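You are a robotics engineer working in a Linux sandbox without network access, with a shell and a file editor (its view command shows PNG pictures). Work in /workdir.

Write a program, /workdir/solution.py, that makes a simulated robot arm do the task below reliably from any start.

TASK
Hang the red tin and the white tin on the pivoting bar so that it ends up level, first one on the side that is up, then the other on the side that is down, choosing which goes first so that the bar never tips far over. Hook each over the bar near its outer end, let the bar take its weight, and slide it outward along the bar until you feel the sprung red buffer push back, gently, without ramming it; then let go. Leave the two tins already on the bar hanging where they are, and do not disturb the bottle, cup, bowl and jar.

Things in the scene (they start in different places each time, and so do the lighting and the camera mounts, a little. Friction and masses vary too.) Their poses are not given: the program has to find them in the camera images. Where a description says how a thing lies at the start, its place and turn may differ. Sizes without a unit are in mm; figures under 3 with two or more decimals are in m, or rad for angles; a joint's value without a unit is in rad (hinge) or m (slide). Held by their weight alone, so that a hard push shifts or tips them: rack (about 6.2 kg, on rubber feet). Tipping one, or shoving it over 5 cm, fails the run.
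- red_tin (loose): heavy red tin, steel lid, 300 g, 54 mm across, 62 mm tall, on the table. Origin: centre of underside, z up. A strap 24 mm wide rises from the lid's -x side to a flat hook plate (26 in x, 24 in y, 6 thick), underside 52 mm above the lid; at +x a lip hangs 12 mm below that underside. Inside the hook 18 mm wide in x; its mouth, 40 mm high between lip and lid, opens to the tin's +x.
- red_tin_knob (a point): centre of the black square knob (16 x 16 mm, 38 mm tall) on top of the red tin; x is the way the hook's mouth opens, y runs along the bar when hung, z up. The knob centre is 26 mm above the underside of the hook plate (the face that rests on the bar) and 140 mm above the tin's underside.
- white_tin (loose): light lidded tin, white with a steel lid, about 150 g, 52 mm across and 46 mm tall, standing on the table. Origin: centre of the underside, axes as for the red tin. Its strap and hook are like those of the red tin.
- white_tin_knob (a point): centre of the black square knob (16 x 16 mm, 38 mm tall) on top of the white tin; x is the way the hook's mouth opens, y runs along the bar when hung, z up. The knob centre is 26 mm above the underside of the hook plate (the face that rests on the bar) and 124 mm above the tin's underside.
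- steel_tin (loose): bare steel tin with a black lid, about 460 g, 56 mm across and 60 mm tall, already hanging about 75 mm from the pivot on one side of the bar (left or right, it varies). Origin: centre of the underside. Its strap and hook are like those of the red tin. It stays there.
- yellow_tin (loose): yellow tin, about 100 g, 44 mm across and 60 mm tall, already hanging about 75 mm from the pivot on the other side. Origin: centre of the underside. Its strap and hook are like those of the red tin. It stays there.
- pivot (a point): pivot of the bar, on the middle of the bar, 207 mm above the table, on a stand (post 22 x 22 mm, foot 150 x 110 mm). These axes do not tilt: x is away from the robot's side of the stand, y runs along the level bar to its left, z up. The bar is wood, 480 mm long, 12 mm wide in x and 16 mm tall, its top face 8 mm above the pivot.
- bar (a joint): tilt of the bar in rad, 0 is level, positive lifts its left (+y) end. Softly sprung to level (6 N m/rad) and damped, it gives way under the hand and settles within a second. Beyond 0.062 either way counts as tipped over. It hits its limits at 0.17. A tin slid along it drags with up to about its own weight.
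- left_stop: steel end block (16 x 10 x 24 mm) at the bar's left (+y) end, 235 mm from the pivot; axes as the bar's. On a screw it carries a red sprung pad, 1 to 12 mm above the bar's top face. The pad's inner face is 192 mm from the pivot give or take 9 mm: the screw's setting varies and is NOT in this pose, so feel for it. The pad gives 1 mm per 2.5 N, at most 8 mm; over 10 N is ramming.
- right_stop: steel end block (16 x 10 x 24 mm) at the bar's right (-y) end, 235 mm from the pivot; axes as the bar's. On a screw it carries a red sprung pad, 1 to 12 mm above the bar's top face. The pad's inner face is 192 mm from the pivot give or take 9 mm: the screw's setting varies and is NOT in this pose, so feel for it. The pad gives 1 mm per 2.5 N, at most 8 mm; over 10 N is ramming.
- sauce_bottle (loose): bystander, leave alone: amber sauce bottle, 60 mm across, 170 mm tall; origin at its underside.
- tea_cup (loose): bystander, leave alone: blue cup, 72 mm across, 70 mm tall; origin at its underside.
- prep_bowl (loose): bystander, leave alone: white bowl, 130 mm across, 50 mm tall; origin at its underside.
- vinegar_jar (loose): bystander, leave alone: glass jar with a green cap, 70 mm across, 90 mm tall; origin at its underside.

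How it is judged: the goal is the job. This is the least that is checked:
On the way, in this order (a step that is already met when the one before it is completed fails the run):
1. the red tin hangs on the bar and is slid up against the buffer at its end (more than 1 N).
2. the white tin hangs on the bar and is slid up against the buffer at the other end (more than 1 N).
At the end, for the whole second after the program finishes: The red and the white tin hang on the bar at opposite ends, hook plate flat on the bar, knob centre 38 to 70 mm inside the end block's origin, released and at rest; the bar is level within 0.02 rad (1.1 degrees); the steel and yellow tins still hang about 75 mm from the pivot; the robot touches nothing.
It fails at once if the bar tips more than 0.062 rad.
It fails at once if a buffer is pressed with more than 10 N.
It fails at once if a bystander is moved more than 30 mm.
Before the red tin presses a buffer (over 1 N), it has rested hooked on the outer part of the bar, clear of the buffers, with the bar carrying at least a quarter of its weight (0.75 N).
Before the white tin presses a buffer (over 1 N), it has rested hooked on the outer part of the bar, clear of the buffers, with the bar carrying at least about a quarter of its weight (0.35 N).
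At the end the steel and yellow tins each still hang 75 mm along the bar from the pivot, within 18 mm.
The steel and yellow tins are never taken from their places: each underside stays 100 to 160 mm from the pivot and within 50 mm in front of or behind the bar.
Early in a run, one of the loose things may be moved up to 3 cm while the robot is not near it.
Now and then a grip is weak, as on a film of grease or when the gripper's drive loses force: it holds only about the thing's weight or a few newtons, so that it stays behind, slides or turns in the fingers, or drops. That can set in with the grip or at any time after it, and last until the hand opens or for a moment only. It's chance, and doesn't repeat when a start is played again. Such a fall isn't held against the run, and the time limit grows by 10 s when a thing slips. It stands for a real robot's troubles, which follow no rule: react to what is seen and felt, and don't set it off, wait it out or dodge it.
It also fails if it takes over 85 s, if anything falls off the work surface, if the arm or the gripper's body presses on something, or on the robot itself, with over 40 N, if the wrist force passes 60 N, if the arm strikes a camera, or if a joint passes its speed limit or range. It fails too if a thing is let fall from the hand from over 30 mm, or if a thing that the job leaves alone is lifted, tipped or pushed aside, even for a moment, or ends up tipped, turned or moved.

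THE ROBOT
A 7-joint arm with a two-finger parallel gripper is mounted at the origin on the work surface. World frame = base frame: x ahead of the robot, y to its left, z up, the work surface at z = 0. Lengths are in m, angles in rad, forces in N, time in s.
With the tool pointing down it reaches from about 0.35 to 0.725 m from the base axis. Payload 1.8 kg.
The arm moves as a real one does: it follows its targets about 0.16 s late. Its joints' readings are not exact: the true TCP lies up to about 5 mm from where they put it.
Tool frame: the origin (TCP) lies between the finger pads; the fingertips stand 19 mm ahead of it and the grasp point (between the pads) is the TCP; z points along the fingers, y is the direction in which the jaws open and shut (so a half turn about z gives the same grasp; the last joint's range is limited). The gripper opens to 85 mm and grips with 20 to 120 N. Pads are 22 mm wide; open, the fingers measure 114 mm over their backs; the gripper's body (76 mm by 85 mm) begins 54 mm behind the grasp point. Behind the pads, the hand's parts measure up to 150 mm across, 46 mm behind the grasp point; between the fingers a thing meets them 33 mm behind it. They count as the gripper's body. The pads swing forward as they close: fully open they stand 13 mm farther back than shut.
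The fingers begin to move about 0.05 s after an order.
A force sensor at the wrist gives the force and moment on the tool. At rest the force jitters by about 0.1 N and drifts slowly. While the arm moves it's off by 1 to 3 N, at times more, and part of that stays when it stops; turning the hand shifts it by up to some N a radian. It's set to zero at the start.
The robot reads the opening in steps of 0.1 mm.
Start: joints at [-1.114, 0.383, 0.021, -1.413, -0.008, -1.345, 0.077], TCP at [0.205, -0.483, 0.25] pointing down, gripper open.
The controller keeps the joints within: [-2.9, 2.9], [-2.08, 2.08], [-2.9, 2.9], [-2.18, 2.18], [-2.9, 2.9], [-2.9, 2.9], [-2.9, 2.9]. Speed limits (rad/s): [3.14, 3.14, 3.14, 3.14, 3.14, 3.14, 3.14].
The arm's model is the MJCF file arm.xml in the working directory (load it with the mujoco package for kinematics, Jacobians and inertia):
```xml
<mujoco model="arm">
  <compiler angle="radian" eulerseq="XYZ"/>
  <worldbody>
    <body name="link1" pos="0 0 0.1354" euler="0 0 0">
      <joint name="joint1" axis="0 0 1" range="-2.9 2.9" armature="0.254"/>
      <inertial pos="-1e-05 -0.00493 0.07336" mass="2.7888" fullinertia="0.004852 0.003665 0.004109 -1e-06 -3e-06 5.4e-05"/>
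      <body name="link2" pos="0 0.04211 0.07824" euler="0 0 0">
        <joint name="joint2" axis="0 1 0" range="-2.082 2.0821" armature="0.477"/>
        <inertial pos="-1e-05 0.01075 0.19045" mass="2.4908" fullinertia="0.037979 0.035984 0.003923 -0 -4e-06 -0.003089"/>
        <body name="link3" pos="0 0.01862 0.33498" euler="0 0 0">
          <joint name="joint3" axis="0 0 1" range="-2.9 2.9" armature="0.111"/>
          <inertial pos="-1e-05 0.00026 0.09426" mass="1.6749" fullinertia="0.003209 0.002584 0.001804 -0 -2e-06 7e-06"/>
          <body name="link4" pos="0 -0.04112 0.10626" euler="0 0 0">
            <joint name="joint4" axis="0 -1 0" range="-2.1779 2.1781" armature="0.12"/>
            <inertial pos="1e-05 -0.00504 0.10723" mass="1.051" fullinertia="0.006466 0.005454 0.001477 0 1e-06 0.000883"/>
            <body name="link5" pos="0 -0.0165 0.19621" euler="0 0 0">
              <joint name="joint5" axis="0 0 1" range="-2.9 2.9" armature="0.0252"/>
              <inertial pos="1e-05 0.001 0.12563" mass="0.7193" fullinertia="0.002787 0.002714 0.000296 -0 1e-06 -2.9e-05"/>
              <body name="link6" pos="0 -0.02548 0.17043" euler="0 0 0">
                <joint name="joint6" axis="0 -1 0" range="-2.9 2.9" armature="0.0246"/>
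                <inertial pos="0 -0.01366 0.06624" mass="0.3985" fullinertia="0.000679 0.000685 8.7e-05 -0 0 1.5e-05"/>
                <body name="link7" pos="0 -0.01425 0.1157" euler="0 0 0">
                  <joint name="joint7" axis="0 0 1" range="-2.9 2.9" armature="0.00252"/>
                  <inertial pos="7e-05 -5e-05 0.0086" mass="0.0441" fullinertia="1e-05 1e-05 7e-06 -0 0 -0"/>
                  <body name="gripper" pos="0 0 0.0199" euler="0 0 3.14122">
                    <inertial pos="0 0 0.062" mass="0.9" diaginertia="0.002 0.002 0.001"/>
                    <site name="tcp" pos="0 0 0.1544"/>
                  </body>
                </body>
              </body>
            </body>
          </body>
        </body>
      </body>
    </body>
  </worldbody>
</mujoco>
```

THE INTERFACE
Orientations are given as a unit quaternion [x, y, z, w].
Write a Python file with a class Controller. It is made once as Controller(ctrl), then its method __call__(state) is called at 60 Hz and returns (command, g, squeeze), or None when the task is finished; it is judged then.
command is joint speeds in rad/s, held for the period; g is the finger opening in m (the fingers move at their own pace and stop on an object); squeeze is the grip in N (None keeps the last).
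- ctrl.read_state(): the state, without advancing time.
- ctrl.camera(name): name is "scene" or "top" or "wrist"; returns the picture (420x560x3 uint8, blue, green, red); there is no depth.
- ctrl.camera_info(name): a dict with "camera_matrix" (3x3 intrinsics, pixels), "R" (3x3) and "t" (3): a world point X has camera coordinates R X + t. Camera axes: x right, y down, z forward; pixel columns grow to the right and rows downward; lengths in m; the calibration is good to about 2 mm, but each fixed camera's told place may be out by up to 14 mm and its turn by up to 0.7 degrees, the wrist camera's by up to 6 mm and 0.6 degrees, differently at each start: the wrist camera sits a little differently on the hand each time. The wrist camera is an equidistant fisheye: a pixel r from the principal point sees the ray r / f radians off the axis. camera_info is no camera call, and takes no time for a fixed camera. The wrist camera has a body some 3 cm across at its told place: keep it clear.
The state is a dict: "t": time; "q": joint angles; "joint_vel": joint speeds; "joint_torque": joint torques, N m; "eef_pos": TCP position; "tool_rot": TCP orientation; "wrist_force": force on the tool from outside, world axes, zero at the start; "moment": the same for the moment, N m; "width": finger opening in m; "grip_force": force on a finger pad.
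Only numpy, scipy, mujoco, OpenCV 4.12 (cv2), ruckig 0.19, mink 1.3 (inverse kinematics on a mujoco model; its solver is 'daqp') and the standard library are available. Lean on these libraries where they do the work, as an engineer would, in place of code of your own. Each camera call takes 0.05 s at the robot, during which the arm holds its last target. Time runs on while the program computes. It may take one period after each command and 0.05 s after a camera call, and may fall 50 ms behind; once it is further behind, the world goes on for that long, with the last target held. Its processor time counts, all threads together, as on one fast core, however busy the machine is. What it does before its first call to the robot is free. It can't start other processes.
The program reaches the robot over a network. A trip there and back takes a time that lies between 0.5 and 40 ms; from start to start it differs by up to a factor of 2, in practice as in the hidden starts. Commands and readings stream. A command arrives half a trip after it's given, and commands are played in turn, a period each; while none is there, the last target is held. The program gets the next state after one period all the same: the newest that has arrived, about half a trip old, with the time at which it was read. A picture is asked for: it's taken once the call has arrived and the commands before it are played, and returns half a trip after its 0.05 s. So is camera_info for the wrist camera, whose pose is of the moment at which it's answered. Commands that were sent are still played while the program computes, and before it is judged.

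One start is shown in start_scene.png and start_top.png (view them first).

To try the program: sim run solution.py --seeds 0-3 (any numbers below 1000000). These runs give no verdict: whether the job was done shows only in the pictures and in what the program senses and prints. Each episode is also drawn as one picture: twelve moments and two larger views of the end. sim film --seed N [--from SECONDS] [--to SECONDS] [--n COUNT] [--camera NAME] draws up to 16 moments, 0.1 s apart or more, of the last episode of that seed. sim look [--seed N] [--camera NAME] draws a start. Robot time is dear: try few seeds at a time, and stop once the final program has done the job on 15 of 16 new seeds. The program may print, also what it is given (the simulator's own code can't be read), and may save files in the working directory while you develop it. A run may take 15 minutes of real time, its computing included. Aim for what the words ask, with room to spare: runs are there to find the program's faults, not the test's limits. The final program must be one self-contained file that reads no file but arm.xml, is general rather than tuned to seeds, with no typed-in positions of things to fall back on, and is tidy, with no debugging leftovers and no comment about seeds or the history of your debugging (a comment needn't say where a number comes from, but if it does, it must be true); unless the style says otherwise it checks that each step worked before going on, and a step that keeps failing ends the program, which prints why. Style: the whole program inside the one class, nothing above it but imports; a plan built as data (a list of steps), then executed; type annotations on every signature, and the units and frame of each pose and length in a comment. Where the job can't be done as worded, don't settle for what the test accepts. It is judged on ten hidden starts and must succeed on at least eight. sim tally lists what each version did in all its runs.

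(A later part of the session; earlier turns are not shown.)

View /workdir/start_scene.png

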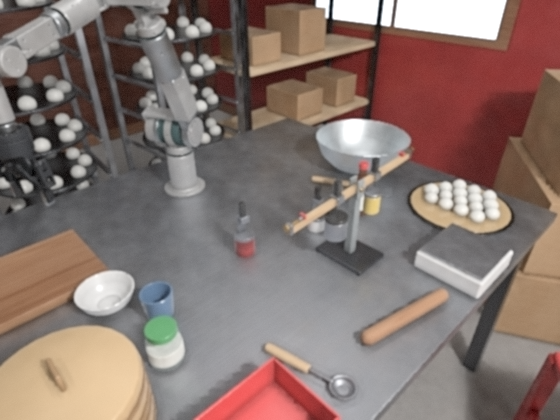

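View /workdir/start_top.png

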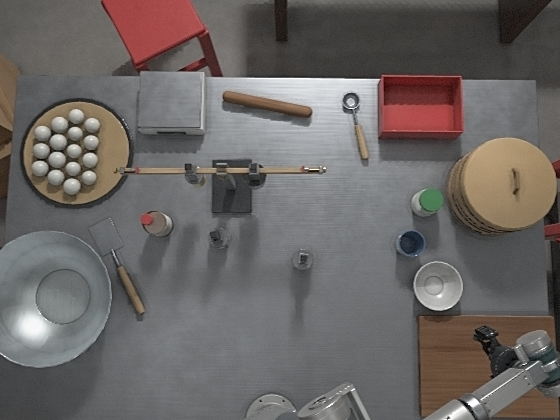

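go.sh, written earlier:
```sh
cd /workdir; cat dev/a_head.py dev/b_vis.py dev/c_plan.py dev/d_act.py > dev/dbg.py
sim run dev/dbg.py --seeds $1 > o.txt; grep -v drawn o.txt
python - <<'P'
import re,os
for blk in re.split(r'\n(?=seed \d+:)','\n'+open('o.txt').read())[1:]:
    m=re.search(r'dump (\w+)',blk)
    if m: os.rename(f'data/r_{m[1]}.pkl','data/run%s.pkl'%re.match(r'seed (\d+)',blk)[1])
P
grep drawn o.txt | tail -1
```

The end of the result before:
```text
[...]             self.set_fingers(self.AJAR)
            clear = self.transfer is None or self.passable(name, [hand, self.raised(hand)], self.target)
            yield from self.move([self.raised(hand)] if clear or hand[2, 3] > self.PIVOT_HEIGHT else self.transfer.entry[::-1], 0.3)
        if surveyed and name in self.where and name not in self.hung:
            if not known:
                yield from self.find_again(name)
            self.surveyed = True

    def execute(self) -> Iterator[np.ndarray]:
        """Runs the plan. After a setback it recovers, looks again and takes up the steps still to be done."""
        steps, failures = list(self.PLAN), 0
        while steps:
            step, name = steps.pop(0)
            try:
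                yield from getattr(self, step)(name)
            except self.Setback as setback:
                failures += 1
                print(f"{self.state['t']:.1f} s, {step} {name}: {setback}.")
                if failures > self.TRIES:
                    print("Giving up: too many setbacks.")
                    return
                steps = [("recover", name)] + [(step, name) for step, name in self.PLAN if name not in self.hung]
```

```bash
cd /workdir; sed -n 55,165p dev/b_vis.py
```

```bash
cd /workdir; bash dev/go.sh 41,27,104,105 > o1.txt; grep -vE " (votes|at grasp|closed|look|found|buffer|lifted|knob|seated|eased|grip d) ?" o1.txt | cut -c1-190
```

```text
        bodies["bar"] = box((0, 0, 0), (0.006, 0.24, 0.008))
        bodies["hand"] = "".join((
            box((0, 0, -0.036), (0.014, 0.054, 0.014), 2), box((0, 0, -0.055), (0.014, 0.063, 0.01), 2),  # links
            box((0, 0, -0.047), (0.0195, 0.036, 0.013), 2), box((0, 0, -0.08), (0.0195, 0.07, 0.02), 1),
            box((0, 0, -0.063), (0.028, 0.0425, 0.009), 2), box((0, 0, -0.113), (0.038, 0.0425, 0.047), 2),  # body
            can((0, 0, -0.245), 0.045, 0.17, 2), box((0.065, 0.005, -0.133), (0.035, 0.042, 0.027), 3)))  # wrist, camera
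        for side in (-1, 1):
            bodies["bar"] += (box((0, side * 0.235, 0.008), (0.008, 0.005, 0.012))
                              + box((0, side * 0.225, 0.014), (0.005, 0.032, 0.005), 2)
                              + tin(side * 0.075, self.BAR_TOP, 0.028, 0.060, 1))
            bodies[f"buffer{side}"] = box((0, side * 0.003, 0.0145), (0.008, 0.003, 0.0055))
            bodies["hand"] += (box((0, side * 0.046, 0), (0.011, 0.00375, 0.01875), 0, f"pad{side}")
                               + box((0, side * 0.054, 0), (0.008, 0.0035, 0.022), 1, f"finger{side}"))
        return mujoco.MjModel.from_xml_string("<mujoco><worldbody>%s</worldbody></mujoco>" % "".join(
            f'<body name="{name}" mocap="true" pos="0 0 -2">{geoms}</body>' for name, geoms in bodies.items()))

    def place(self, name: str, pose: np.ndarray) -> None:
        """Puts a body of the scene model at a pose."""
        index = self.scene.body(name).mocapid[0]
        self.layout.mocap_pos[index] = pose[:3, 3]
        mujoco.mju_mat2Quat(self.layout.mocap_quat[index], pose[:3, :3].ravel())
        mujoco.mj_kinematics(self.scene, self.layout)

    def set_fingers(self, width: float) -> None:
        """Sets the model's finger opening. The pads swing back along tool z as they open."""
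        back = 0.013 * (width / self.OPEN) ** 2.5
        for side in (-1, 1):
            self.scene.geom(f"pad{side}").pos = (0, side * (width / 2 + 0.00375), -back)
            self.scene.geom(f"finger{side}").pos = (0, side * (width / 2 + 0.011), -back - 0.012)

    def restore_scene(self) -> None:
        """Puts every thing of the scene model where it is believed to be."""
        for name, pose in self.where.items():
            self.place(name, pose)

    def outline(self, name: str, spacing: float) -> tuple[np.ndarray, np.ndarray]:
        """Points along a body's exact edges and the edges' directions, in the body's frame."""
        points, directions = [], []
        for geom in map(self.scene.geom, self.geoms[name]):
            if geom.group[0] != 0:
                continue
            if geom.type[0] == mujoco.mjtGeom.mjGEOM_CYLINDER:
                angle = np.linspace(0, 2 * np.pi, int(2 * np.pi * geom.size[0] / spacing), endpoint=False)
                for z in (-geom.size[1], geom.size[1]):
                    points.append(geom.pos + np.c_[geom.size[0] * np.cos(angle), geom.size[0] * np.sin(angle),
                                                   np.full_like(angle, z)])
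                    directions.append(np.c_[-np.sin(angle), np.cos(angle), 0 * angle])
                continue
            for axis, a, b in itertools.product(range(3), (-1, 1), (-1, 1)):
                count = int(2 * geom.size[axis] / spacing)
                along = (np.arange(count) + 0.5) * 2 / max(count, 1) - 1
                unit = np.roll(np.c_[along, np.full(count, a), np.full(count, b)], axis, axis=1)
                points.append(geom.pos + unit * geom.size)
                directions.append(np.tile(np.eye(3)[axis], (count, 1)))
        return np.vstack(points), np.vstack(directions)

    # ------------------------------------------------------------------ vision

    @staticmethod
    def edge_field(image: np.ndarray) -> np.ndarray:
        """Strength and direction of the edges of a log-colour picture (see View.edges)."""
        mix = np.array([[1 / 3, 1 / 3, 1 / 3], [-0.7, 0, 0.7], [0, -0.7, 0.7]], np.float32)
        smooth = cv2.GaussianBlur(cv2.transform(image, mix), (0, 0), 0.7)
        gx, gy = (cv2.Sobel(smooth, -1, *order, scale=1 / 8) for order in ((1, 0), (0, 1)))
        xx, yy, xy = (cv2.transform(product, np.ones((1, 3), np.float32)) for product in (gx * gx, gy * gy, gx * gy))
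        size = np.sqrt(xx + yy) + 1e-6
        scale = 1 / (size * (size + 0.02))
        return cv2.merge([(xx - yy) * scale, 2 * xy * scale])

    def make_view(self, picture: np.ndarray, hand: np.ndarray, width: float) -> View:
        """A view from a wrist picture taken at the given tool pose and finger opening."""
        image = np.log(picture.astype(np.float32) + 25)
        return self.View(hand, width, image, self.edge_field(image))

    def project(self, view: View, points: np.ndarray) -> np.ndarray:
        """Pixels of world points in the wrist fisheye."""
        camera = (view.hand @ self.mount).astype(points.dtype)
        rays = (points - camera[:3, 3]) @ camera[:3, :3]
        radius = np.sqrt(rays[..., 0] ** 2 + rays[..., 1] ** 2) + 1e-9
        scale = self.lens[0, 0] * np.arctan2(radius, rays[..., 2]) / radius
        return (rays[..., :2] * scale[..., None] + self.lens[:2, 2]).astype(points.dtype)

    def cast(self, view: View, rays: np.ndarray, last_group: int) -> np.ndarray:
        """Distance from the camera to the scene model along unit rays in world axes; inf if nothing is hit."""
        self.set_fingers(view.width)
        self.place("hand", view.hand)
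        hit, distance = np.zeros(len(rays), np.int32), np.zeros(len(rays))
        mujoco.mj_multiRay(self.scene, self.layout, (view.hand @ self.mount)[:3, 3].copy(), rays.ravel(),
                           (np.arange(6) <= last_group).astype(np.uint8), True, -1, hit, distance, None, len(rays), 3.0)
        return np.where(hit < 0, np.inf, distance)

    def visible(self, view: View, points: np.ndarray) -> np.ndarray:
        """Which world points lie in the picture with nothing of the scene model in front of them."""
        sight = points - (view.hand @ self.mount)[:3, 3]
        reach = np.linalg.norm(sight, axis=1)
        pixels = self.project(view, points)
        inside = np.all((pixels > 3) & (pixels < np.array(view.image.shape[1::-1]) - 4), axis=1)
        return inside & (self.cast(view, sight / reach[:, None], 1) > reach - 0.001)

    def mask_known(self, views: Sequence[View]) -> None:
        """Marks in each view the pixels that show nothing now standing in the scene model."""
        size = views[0].image.shape[1::-1]
        columns, rows = np.meshgrid(np.arange(1.5, size[0], 4), np.arange(1.5, size[1], 4))
        offset = (np.c_[columns.ravel(), rows.ravel()] - self.lens[:2, 2]) / self.lens[0, 0]
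        angle = np.linalg.norm(offset, axis=1, keepdims=True)
        rays = np.c_[offset * np.sinc(angle / np.pi), np.cos(angle)]  # camera axes
        for view in views:
            distance = self.cast(view, rays @ (view.hand @ self.mount)[:3, :3].T, 2).reshape(rows.shape)
            view.unknown = cv2.erode(cv2.resize(np.isinf(distance).astype(np.float32), size), np.ones((7, 7)))

    def fit(self, name: str, views: Sequence[View], pose: np.ndarray, spread: Sequence[float],
```

```text
seed 41: ran (60.06 s, 1.23 s of it while the program computed)
  peaks (forces smoothed over 0.04 s; joint_speed as a share of its limit): {'wrist_N': 13.06, 'joint_speed': 0.49}
  printed:
    8.0 mount [-2.6332  0.74    3.7774] bar [0.5886 0.1316 0.2069] 0.0967 -0.0437 0.4934 [-0.2, 0.199]
    8.0 rel [-0.1151 -0.0999]
    8.0 rel [-0.0455 -0.1278]
    8.0 aside white [ 0.49   -0.1     0.1179]
    8.0 plan white lean 0.3 turn 0.3927 [[0.528, -0.001, 0.31], [0.528, -0.001, 0.157], [0.54, -0.02, 0.118], [0.54, -0.02, 0.239], [0.49, -0.1, 0.24], [0.49, -0.1, 0.118]]
    20.1 stands [ 0.4912 -0.1002  0.0979] 0.0153 0.2955
    20.1 plan red lean 0.2 turn 0.0 [[0.484, 0.021, 0.31], [0.484, 0.021, 0.193], [0.484, 0.021, 0.134], [0.484, 0.021, 0.239], [0.555, -0.041, 0.244], [0.555, -0.041, 0.244]]
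    27.2 bar d[1.2 -0.0 0.0]mm r[0.000 0.000 -0.004] 0.511
    28.5 bar d[-1.0 0.0 0.0]mm r[0.000 0.000 -0.002] 0.4765
    29.4 engaged [-0.1786  0.0317 -0.0166] d[0.1 0.1 5.3]mm r[-0.001 -0.001 0.001]
    30.9 loaded [0.0373 0.8189 3.1857] 2.5
    31.3 loaded [0.5176 0.0498 3.2029] 2.5
    31.9 loaded [-0.8053  0.1819  2.2713] 2.5
    35.6 pressed 3.7477 drag 0.5689 past 0.002 [-1.6751  4.2599  1.8518]
    38.3 on bar d[-0.3 -0.2 0.3]mm r[0.000 0.001 -0.050] 0.3554
    38.3 plan white lean 0.2 turn 0.0 [[0.491, -0.1, 0.31], [0.491, -0.1, 0.177], [0.491, -0.1, 0.118], [0.491, -0.1, 0.239], [0.491, -0.1, 0.239], [0.493, 0.291, 0.244], [0.523, 0.294, 0.24
    46.1 bar d[0.4 0.0 0.0]mm r[-0.000 -0.000 -0.001] 0.5378
    47.4 bar d[-0.7 0.0 0.0]mm r[-0.000 0.000 0.000] 0.484
    48.2 engaged [0.1332 0.0467 0.0786] d[0.4 -0.4 5.3]mm r[0.000 -0.001 0.000]
    49.4 loaded [0.4283 0.1258 1.718 ] 1.4
    53.1 pressed 3.1282 drag 0.1969 past 0.0016 [-0.7869 -3.4748  1.277 ]
    55.8 on bar d[-2.2 -0.5 0.3]mm r[0.000 0.005 -0.007] 0.3708
    dump 502fd9
seed 27: ran (77.63 s, 1.71 s of it while the program computed)
  peaks (forces smoothed over 0.04 s; joint_speed as a share of its limit): {'wrist_N': 12.43, 'joint_speed': 0.49}
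  printed:
    7.9 mount [ 0.0507 -2.5768 -1.1477] bar [ 0.5635 -0.1015  0.2089] -0.0429 0.033 0.5036 [-0.184, 0.182]
    7.9 rel [0.0072 0.277 ]
    7.9 rel [-0.0771  0.1295]
    7.9 aside white [0.44   0.05   0.1199]
    7.9 plan white lean 0.4 turn 0.0 [[0.489, 0.031, 0.31], [0.489, 0.031, 0.179], [0.492, 0.031, 0.12], [0.492, 0.031, 0.239], [0.44, 0.05, 0.24], [0.44, 0.05, 0.12]]
    13.8 s, make_room red: the grip is weak.
    17.1 aside white [0.44   0.05   0.1199]
    17.1 plan white lean 0.4 turn 0.0 [[0.486, 0.031, 0.31], [0.486, 0.031, 0.179], [0.489, 0.032, 0.12], [0.489, 0.032, 0.239], [0.44, 0.05, 0.24], [0.44, 0.05, 0.12]]
    21.2 s, make_room red: the grip is weak.
    23.7 aside white [0.44   0.05   0.1199]
    23.7 plan white lean 0.4 turn 0.0 [[0.483, 0.03, 0.31], [0.483, 0.03, 0.179], [0.486, 0.03, 0.12], [0.486, 0.03, 0.239], [0.44, 0.05, 0.24], [0.44, 0.05, 0.12]]
    34.4 stands [0.4464 0.0503 0.0999] 1.0612 0.2453
    34.4 plan red lean -0.4 turn 0.0 [[0.605, 0.187, 0.31], [0.605, 0.187, 0.176], [0.614, 0.178, 0.136], [0.624, 0.183, 0.363], [0.512, 0.188, 0.363], [0.489, 0.053, 0.36], [0.52, 0.051, 0.
    45.0 bar d[-1.7 -0.0 0.0]mm r[-0.000 -0.000 0.009] 0.5027
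    46.7 bar d[0.4 -0.0 -0.0]mm r[-0.000 -0.000 0.013] 0.5194
    47.6 engaged [ 0.1985 -0.283  -0.3497] d[0.3 -0.3 5.0]mm r[-0.000 -0.001 -0.000]
    48.9 loaded [ 0.9537 -0.1614  2.6975] 2.5
    52.7 pressed 3.5102 drag 0.7726 past 0.0028 [-0.5552 -4.3392  2.2381]
    55.5 on bar d[-0.4 -0.4 -0.9]mm r[0.000 0.001 -0.023] 0.4068
    55.5 plan white lean 0.2 turn 0.0 [[0.446, 0.05, 0.31], [0.446, 0.05, 0.179], [0.446, 0.05, 0.12], [0.446, 0.05, 0.239], [0.446, 0.05, 0.239], [0.476, -0.25, 0.246], [0.506, -0.252, 0.24
    63.8 bar d[1.5 -0.0 0.0]mm r[0.000 0.000 -0.000] 0.5224
    65.0 bar d[-0.3 0.0 0.0]mm r[-0.000 0.000 -0.002] 0.4206
    65.9 engaged [-0.0218 -0.3553  0.2088] d[0.0 -0.8 5.3]mm r[-0.000 -0.001 -0.002]
    67.0 loaded [-0.0593 -0.1732  1.333 ] 1.4
    70.6 pressed 3.6743 drag 0.0398 past 0.0008 [-0.9396  3.8212  1.3206]
    73.3 on bar d[-0.0 0.7 -0.1]mm r[-0.000 -0.007 -0.006] 0.3542
    dump fa393a
seed 104: ran (48.47 s, 1.37 s of it while the program computed)
  peaks (forces smoothed over 0.04 s; joint_speed as a share of its limit): {'wrist_N': 4.44, 'joint_speed': 0.49}
  printed:
    7.9 mount [3.2664 2.1443 1.45  ] bar [0.6132 0.0793 0.2078] -0.1 -0.0467 0.5137 [-0.188, 0.188]
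    7.9 rel [-0.1355 -0.0546]
    7.9 rel [-0.1585 -0.2075]
    7.9 plan red lean 0.2 turn 0.0 [[0.473, 0.039, 0.31], [0.473, 0.039, 0.194], [0.473, 0.039, 0.135], [0.473, 0.039, 0.239], [0.548, -0.071, 0.245], [0.548, -0.071, 0.245]]
    16.3 bar d[0.0 -0.0 0.0]mm r[0.000 -0.000 -0.000] 0.5498
    17.6 bar d[-0.8 -0.0 0.0]mm r[0.000 -0.000 0.000] 0.4622
    18.5 engaged [-0.1891 -0.1302  0.1104] d[0.2 0.0 5.3]mm r[-0.000 -0.001 -0.000]
    19.9 loaded [ 0.2433 -0.0634  2.7025] 2.5
    23.6 pressed 3.7087 drag 0.2563 past 0.0021 [-0.0158  4.1151  2.6459]
    26.2 on bar d[2.0 -1.1 -0.5]mm r[0.000 -0.003 0.001] 0.3579
    26.2 plan white lean 0.2 turn 0.0 [[0.435, -0.111, 0.31], [0.435, -0.111, 0.178], [0.435, -0.111, 0.119], [0.435, -0.111, 0.239], [0.578, 0.241, 0.243], [0.578, 0.241, 0.243]]
    34.2 bar d[-0.4 -0.0 -0.0]mm r[-0.000 -0.000 0.002] 0.6039
    35.7 bar d[-0.8 -0.0 -0.0]mm r[-0.000 0.000 0.001] 0.5327
    36.7 engaged [-0.1717  0.1363  0.0294] d[-0.6 1.6 5.2]mm r[-0.000 -0.001 0.002]
    37.8 loaded [-0.0127  0.0976  1.2557] 1.4
    41.5 pressed 3.854 drag 0.0371 past 0.0019 [-1.5323 -3.8163  1.6674]
    44.2 on bar d[-2.1 -1.1 0.5]mm r[-0.000 -0.016 -0.023] 0.3743
    dump abc335
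seed 105: ran (48.53 s, 1.23 s of it while the program computed)
  peaks (forces smoothed over 0.04 s; joint_speed as a share of its limit): {'wrist_N': 5.03, 'joint_speed': 0.49}
  printed:
    7.9 mount [-0.0138 -4.7265  1.9602] bar [0.6358 0.0374 0.2074] 0.0106 0.0353 0.554 [-0.19, 0.19]
    7.9 rel [-0.2105 -0.2058]
    7.9 rel [-0.1387  0.0494]
    7.9 plan red lean 0.2 turn 0.0 [[0.427, -0.171, 0.31], [0.427, -0.171, 0.193], [0.427, -0.171, 0.134], [0.427, -0.171, 0.299], [0.584, 0.196, 0.3], [0.584, 0.196, 0.243]]
    17.0 bar d[-0.2 0.0 0.0]mm r[-0.000 0.000 0.006] 0.6009
    18.3 bar d[-1.1 -0.0 0.0]mm r[0.000 0.000 0.011] 0.4574
    19.2 engaged [ 0.2045  0.2432 -0.2352] d[0.4 -0.2 5.3]mm r[0.000 -0.001 0.001]
    20.6 loaded [0.5605 0.7196 2.7506] 2.5
    24.5 pressed 3.261 drag 0.0 past 0.0024 [-0.8608 -3.3588  2.4428]
    27.4 on bar d[-1.4 0.0 -0.7]mm r[-0.001 -0.012 -0.086] 0.3168
    27.4 plan white lean 0.2 turn 0.0 [[0.496, 0.085, 0.31], [0.496, 0.085, 0.177], [0.497, 0.085, 0.118], [0.497, 0.085, 0.239], [0.586, -0.122, 0.245], [0.586, -0.122, 0.245]]
    34.9 bar d[0.1 -0.0 0.0]mm r[0.000 -0.000 0.006] 0.5832
    36.2 bar d[1.0 0.0 -0.0]mm r[0.000 -0.000 0.009] 0.4518
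    37.1 engaged [-0.1285  0.2717  0.0573] d[0.2 -0.9 5.2]mm r[-0.000 -0.001 -0.001]
    38.2 loaded [ 0.1123 -0.0096  1.5228] 1.4
    42.1 pressed 3.8363 drag 0.4298 past 0.0023 [-0.6669  4.3229  1.2712]
    44.8 on bar d[1.2 -0.0 -0.4]mm r[0.000 0.002 -0.007] 0.308
    dump 8a7f31
4 run
seed 105 drawn, picture: /workdir/pics/film_41_105.png
```

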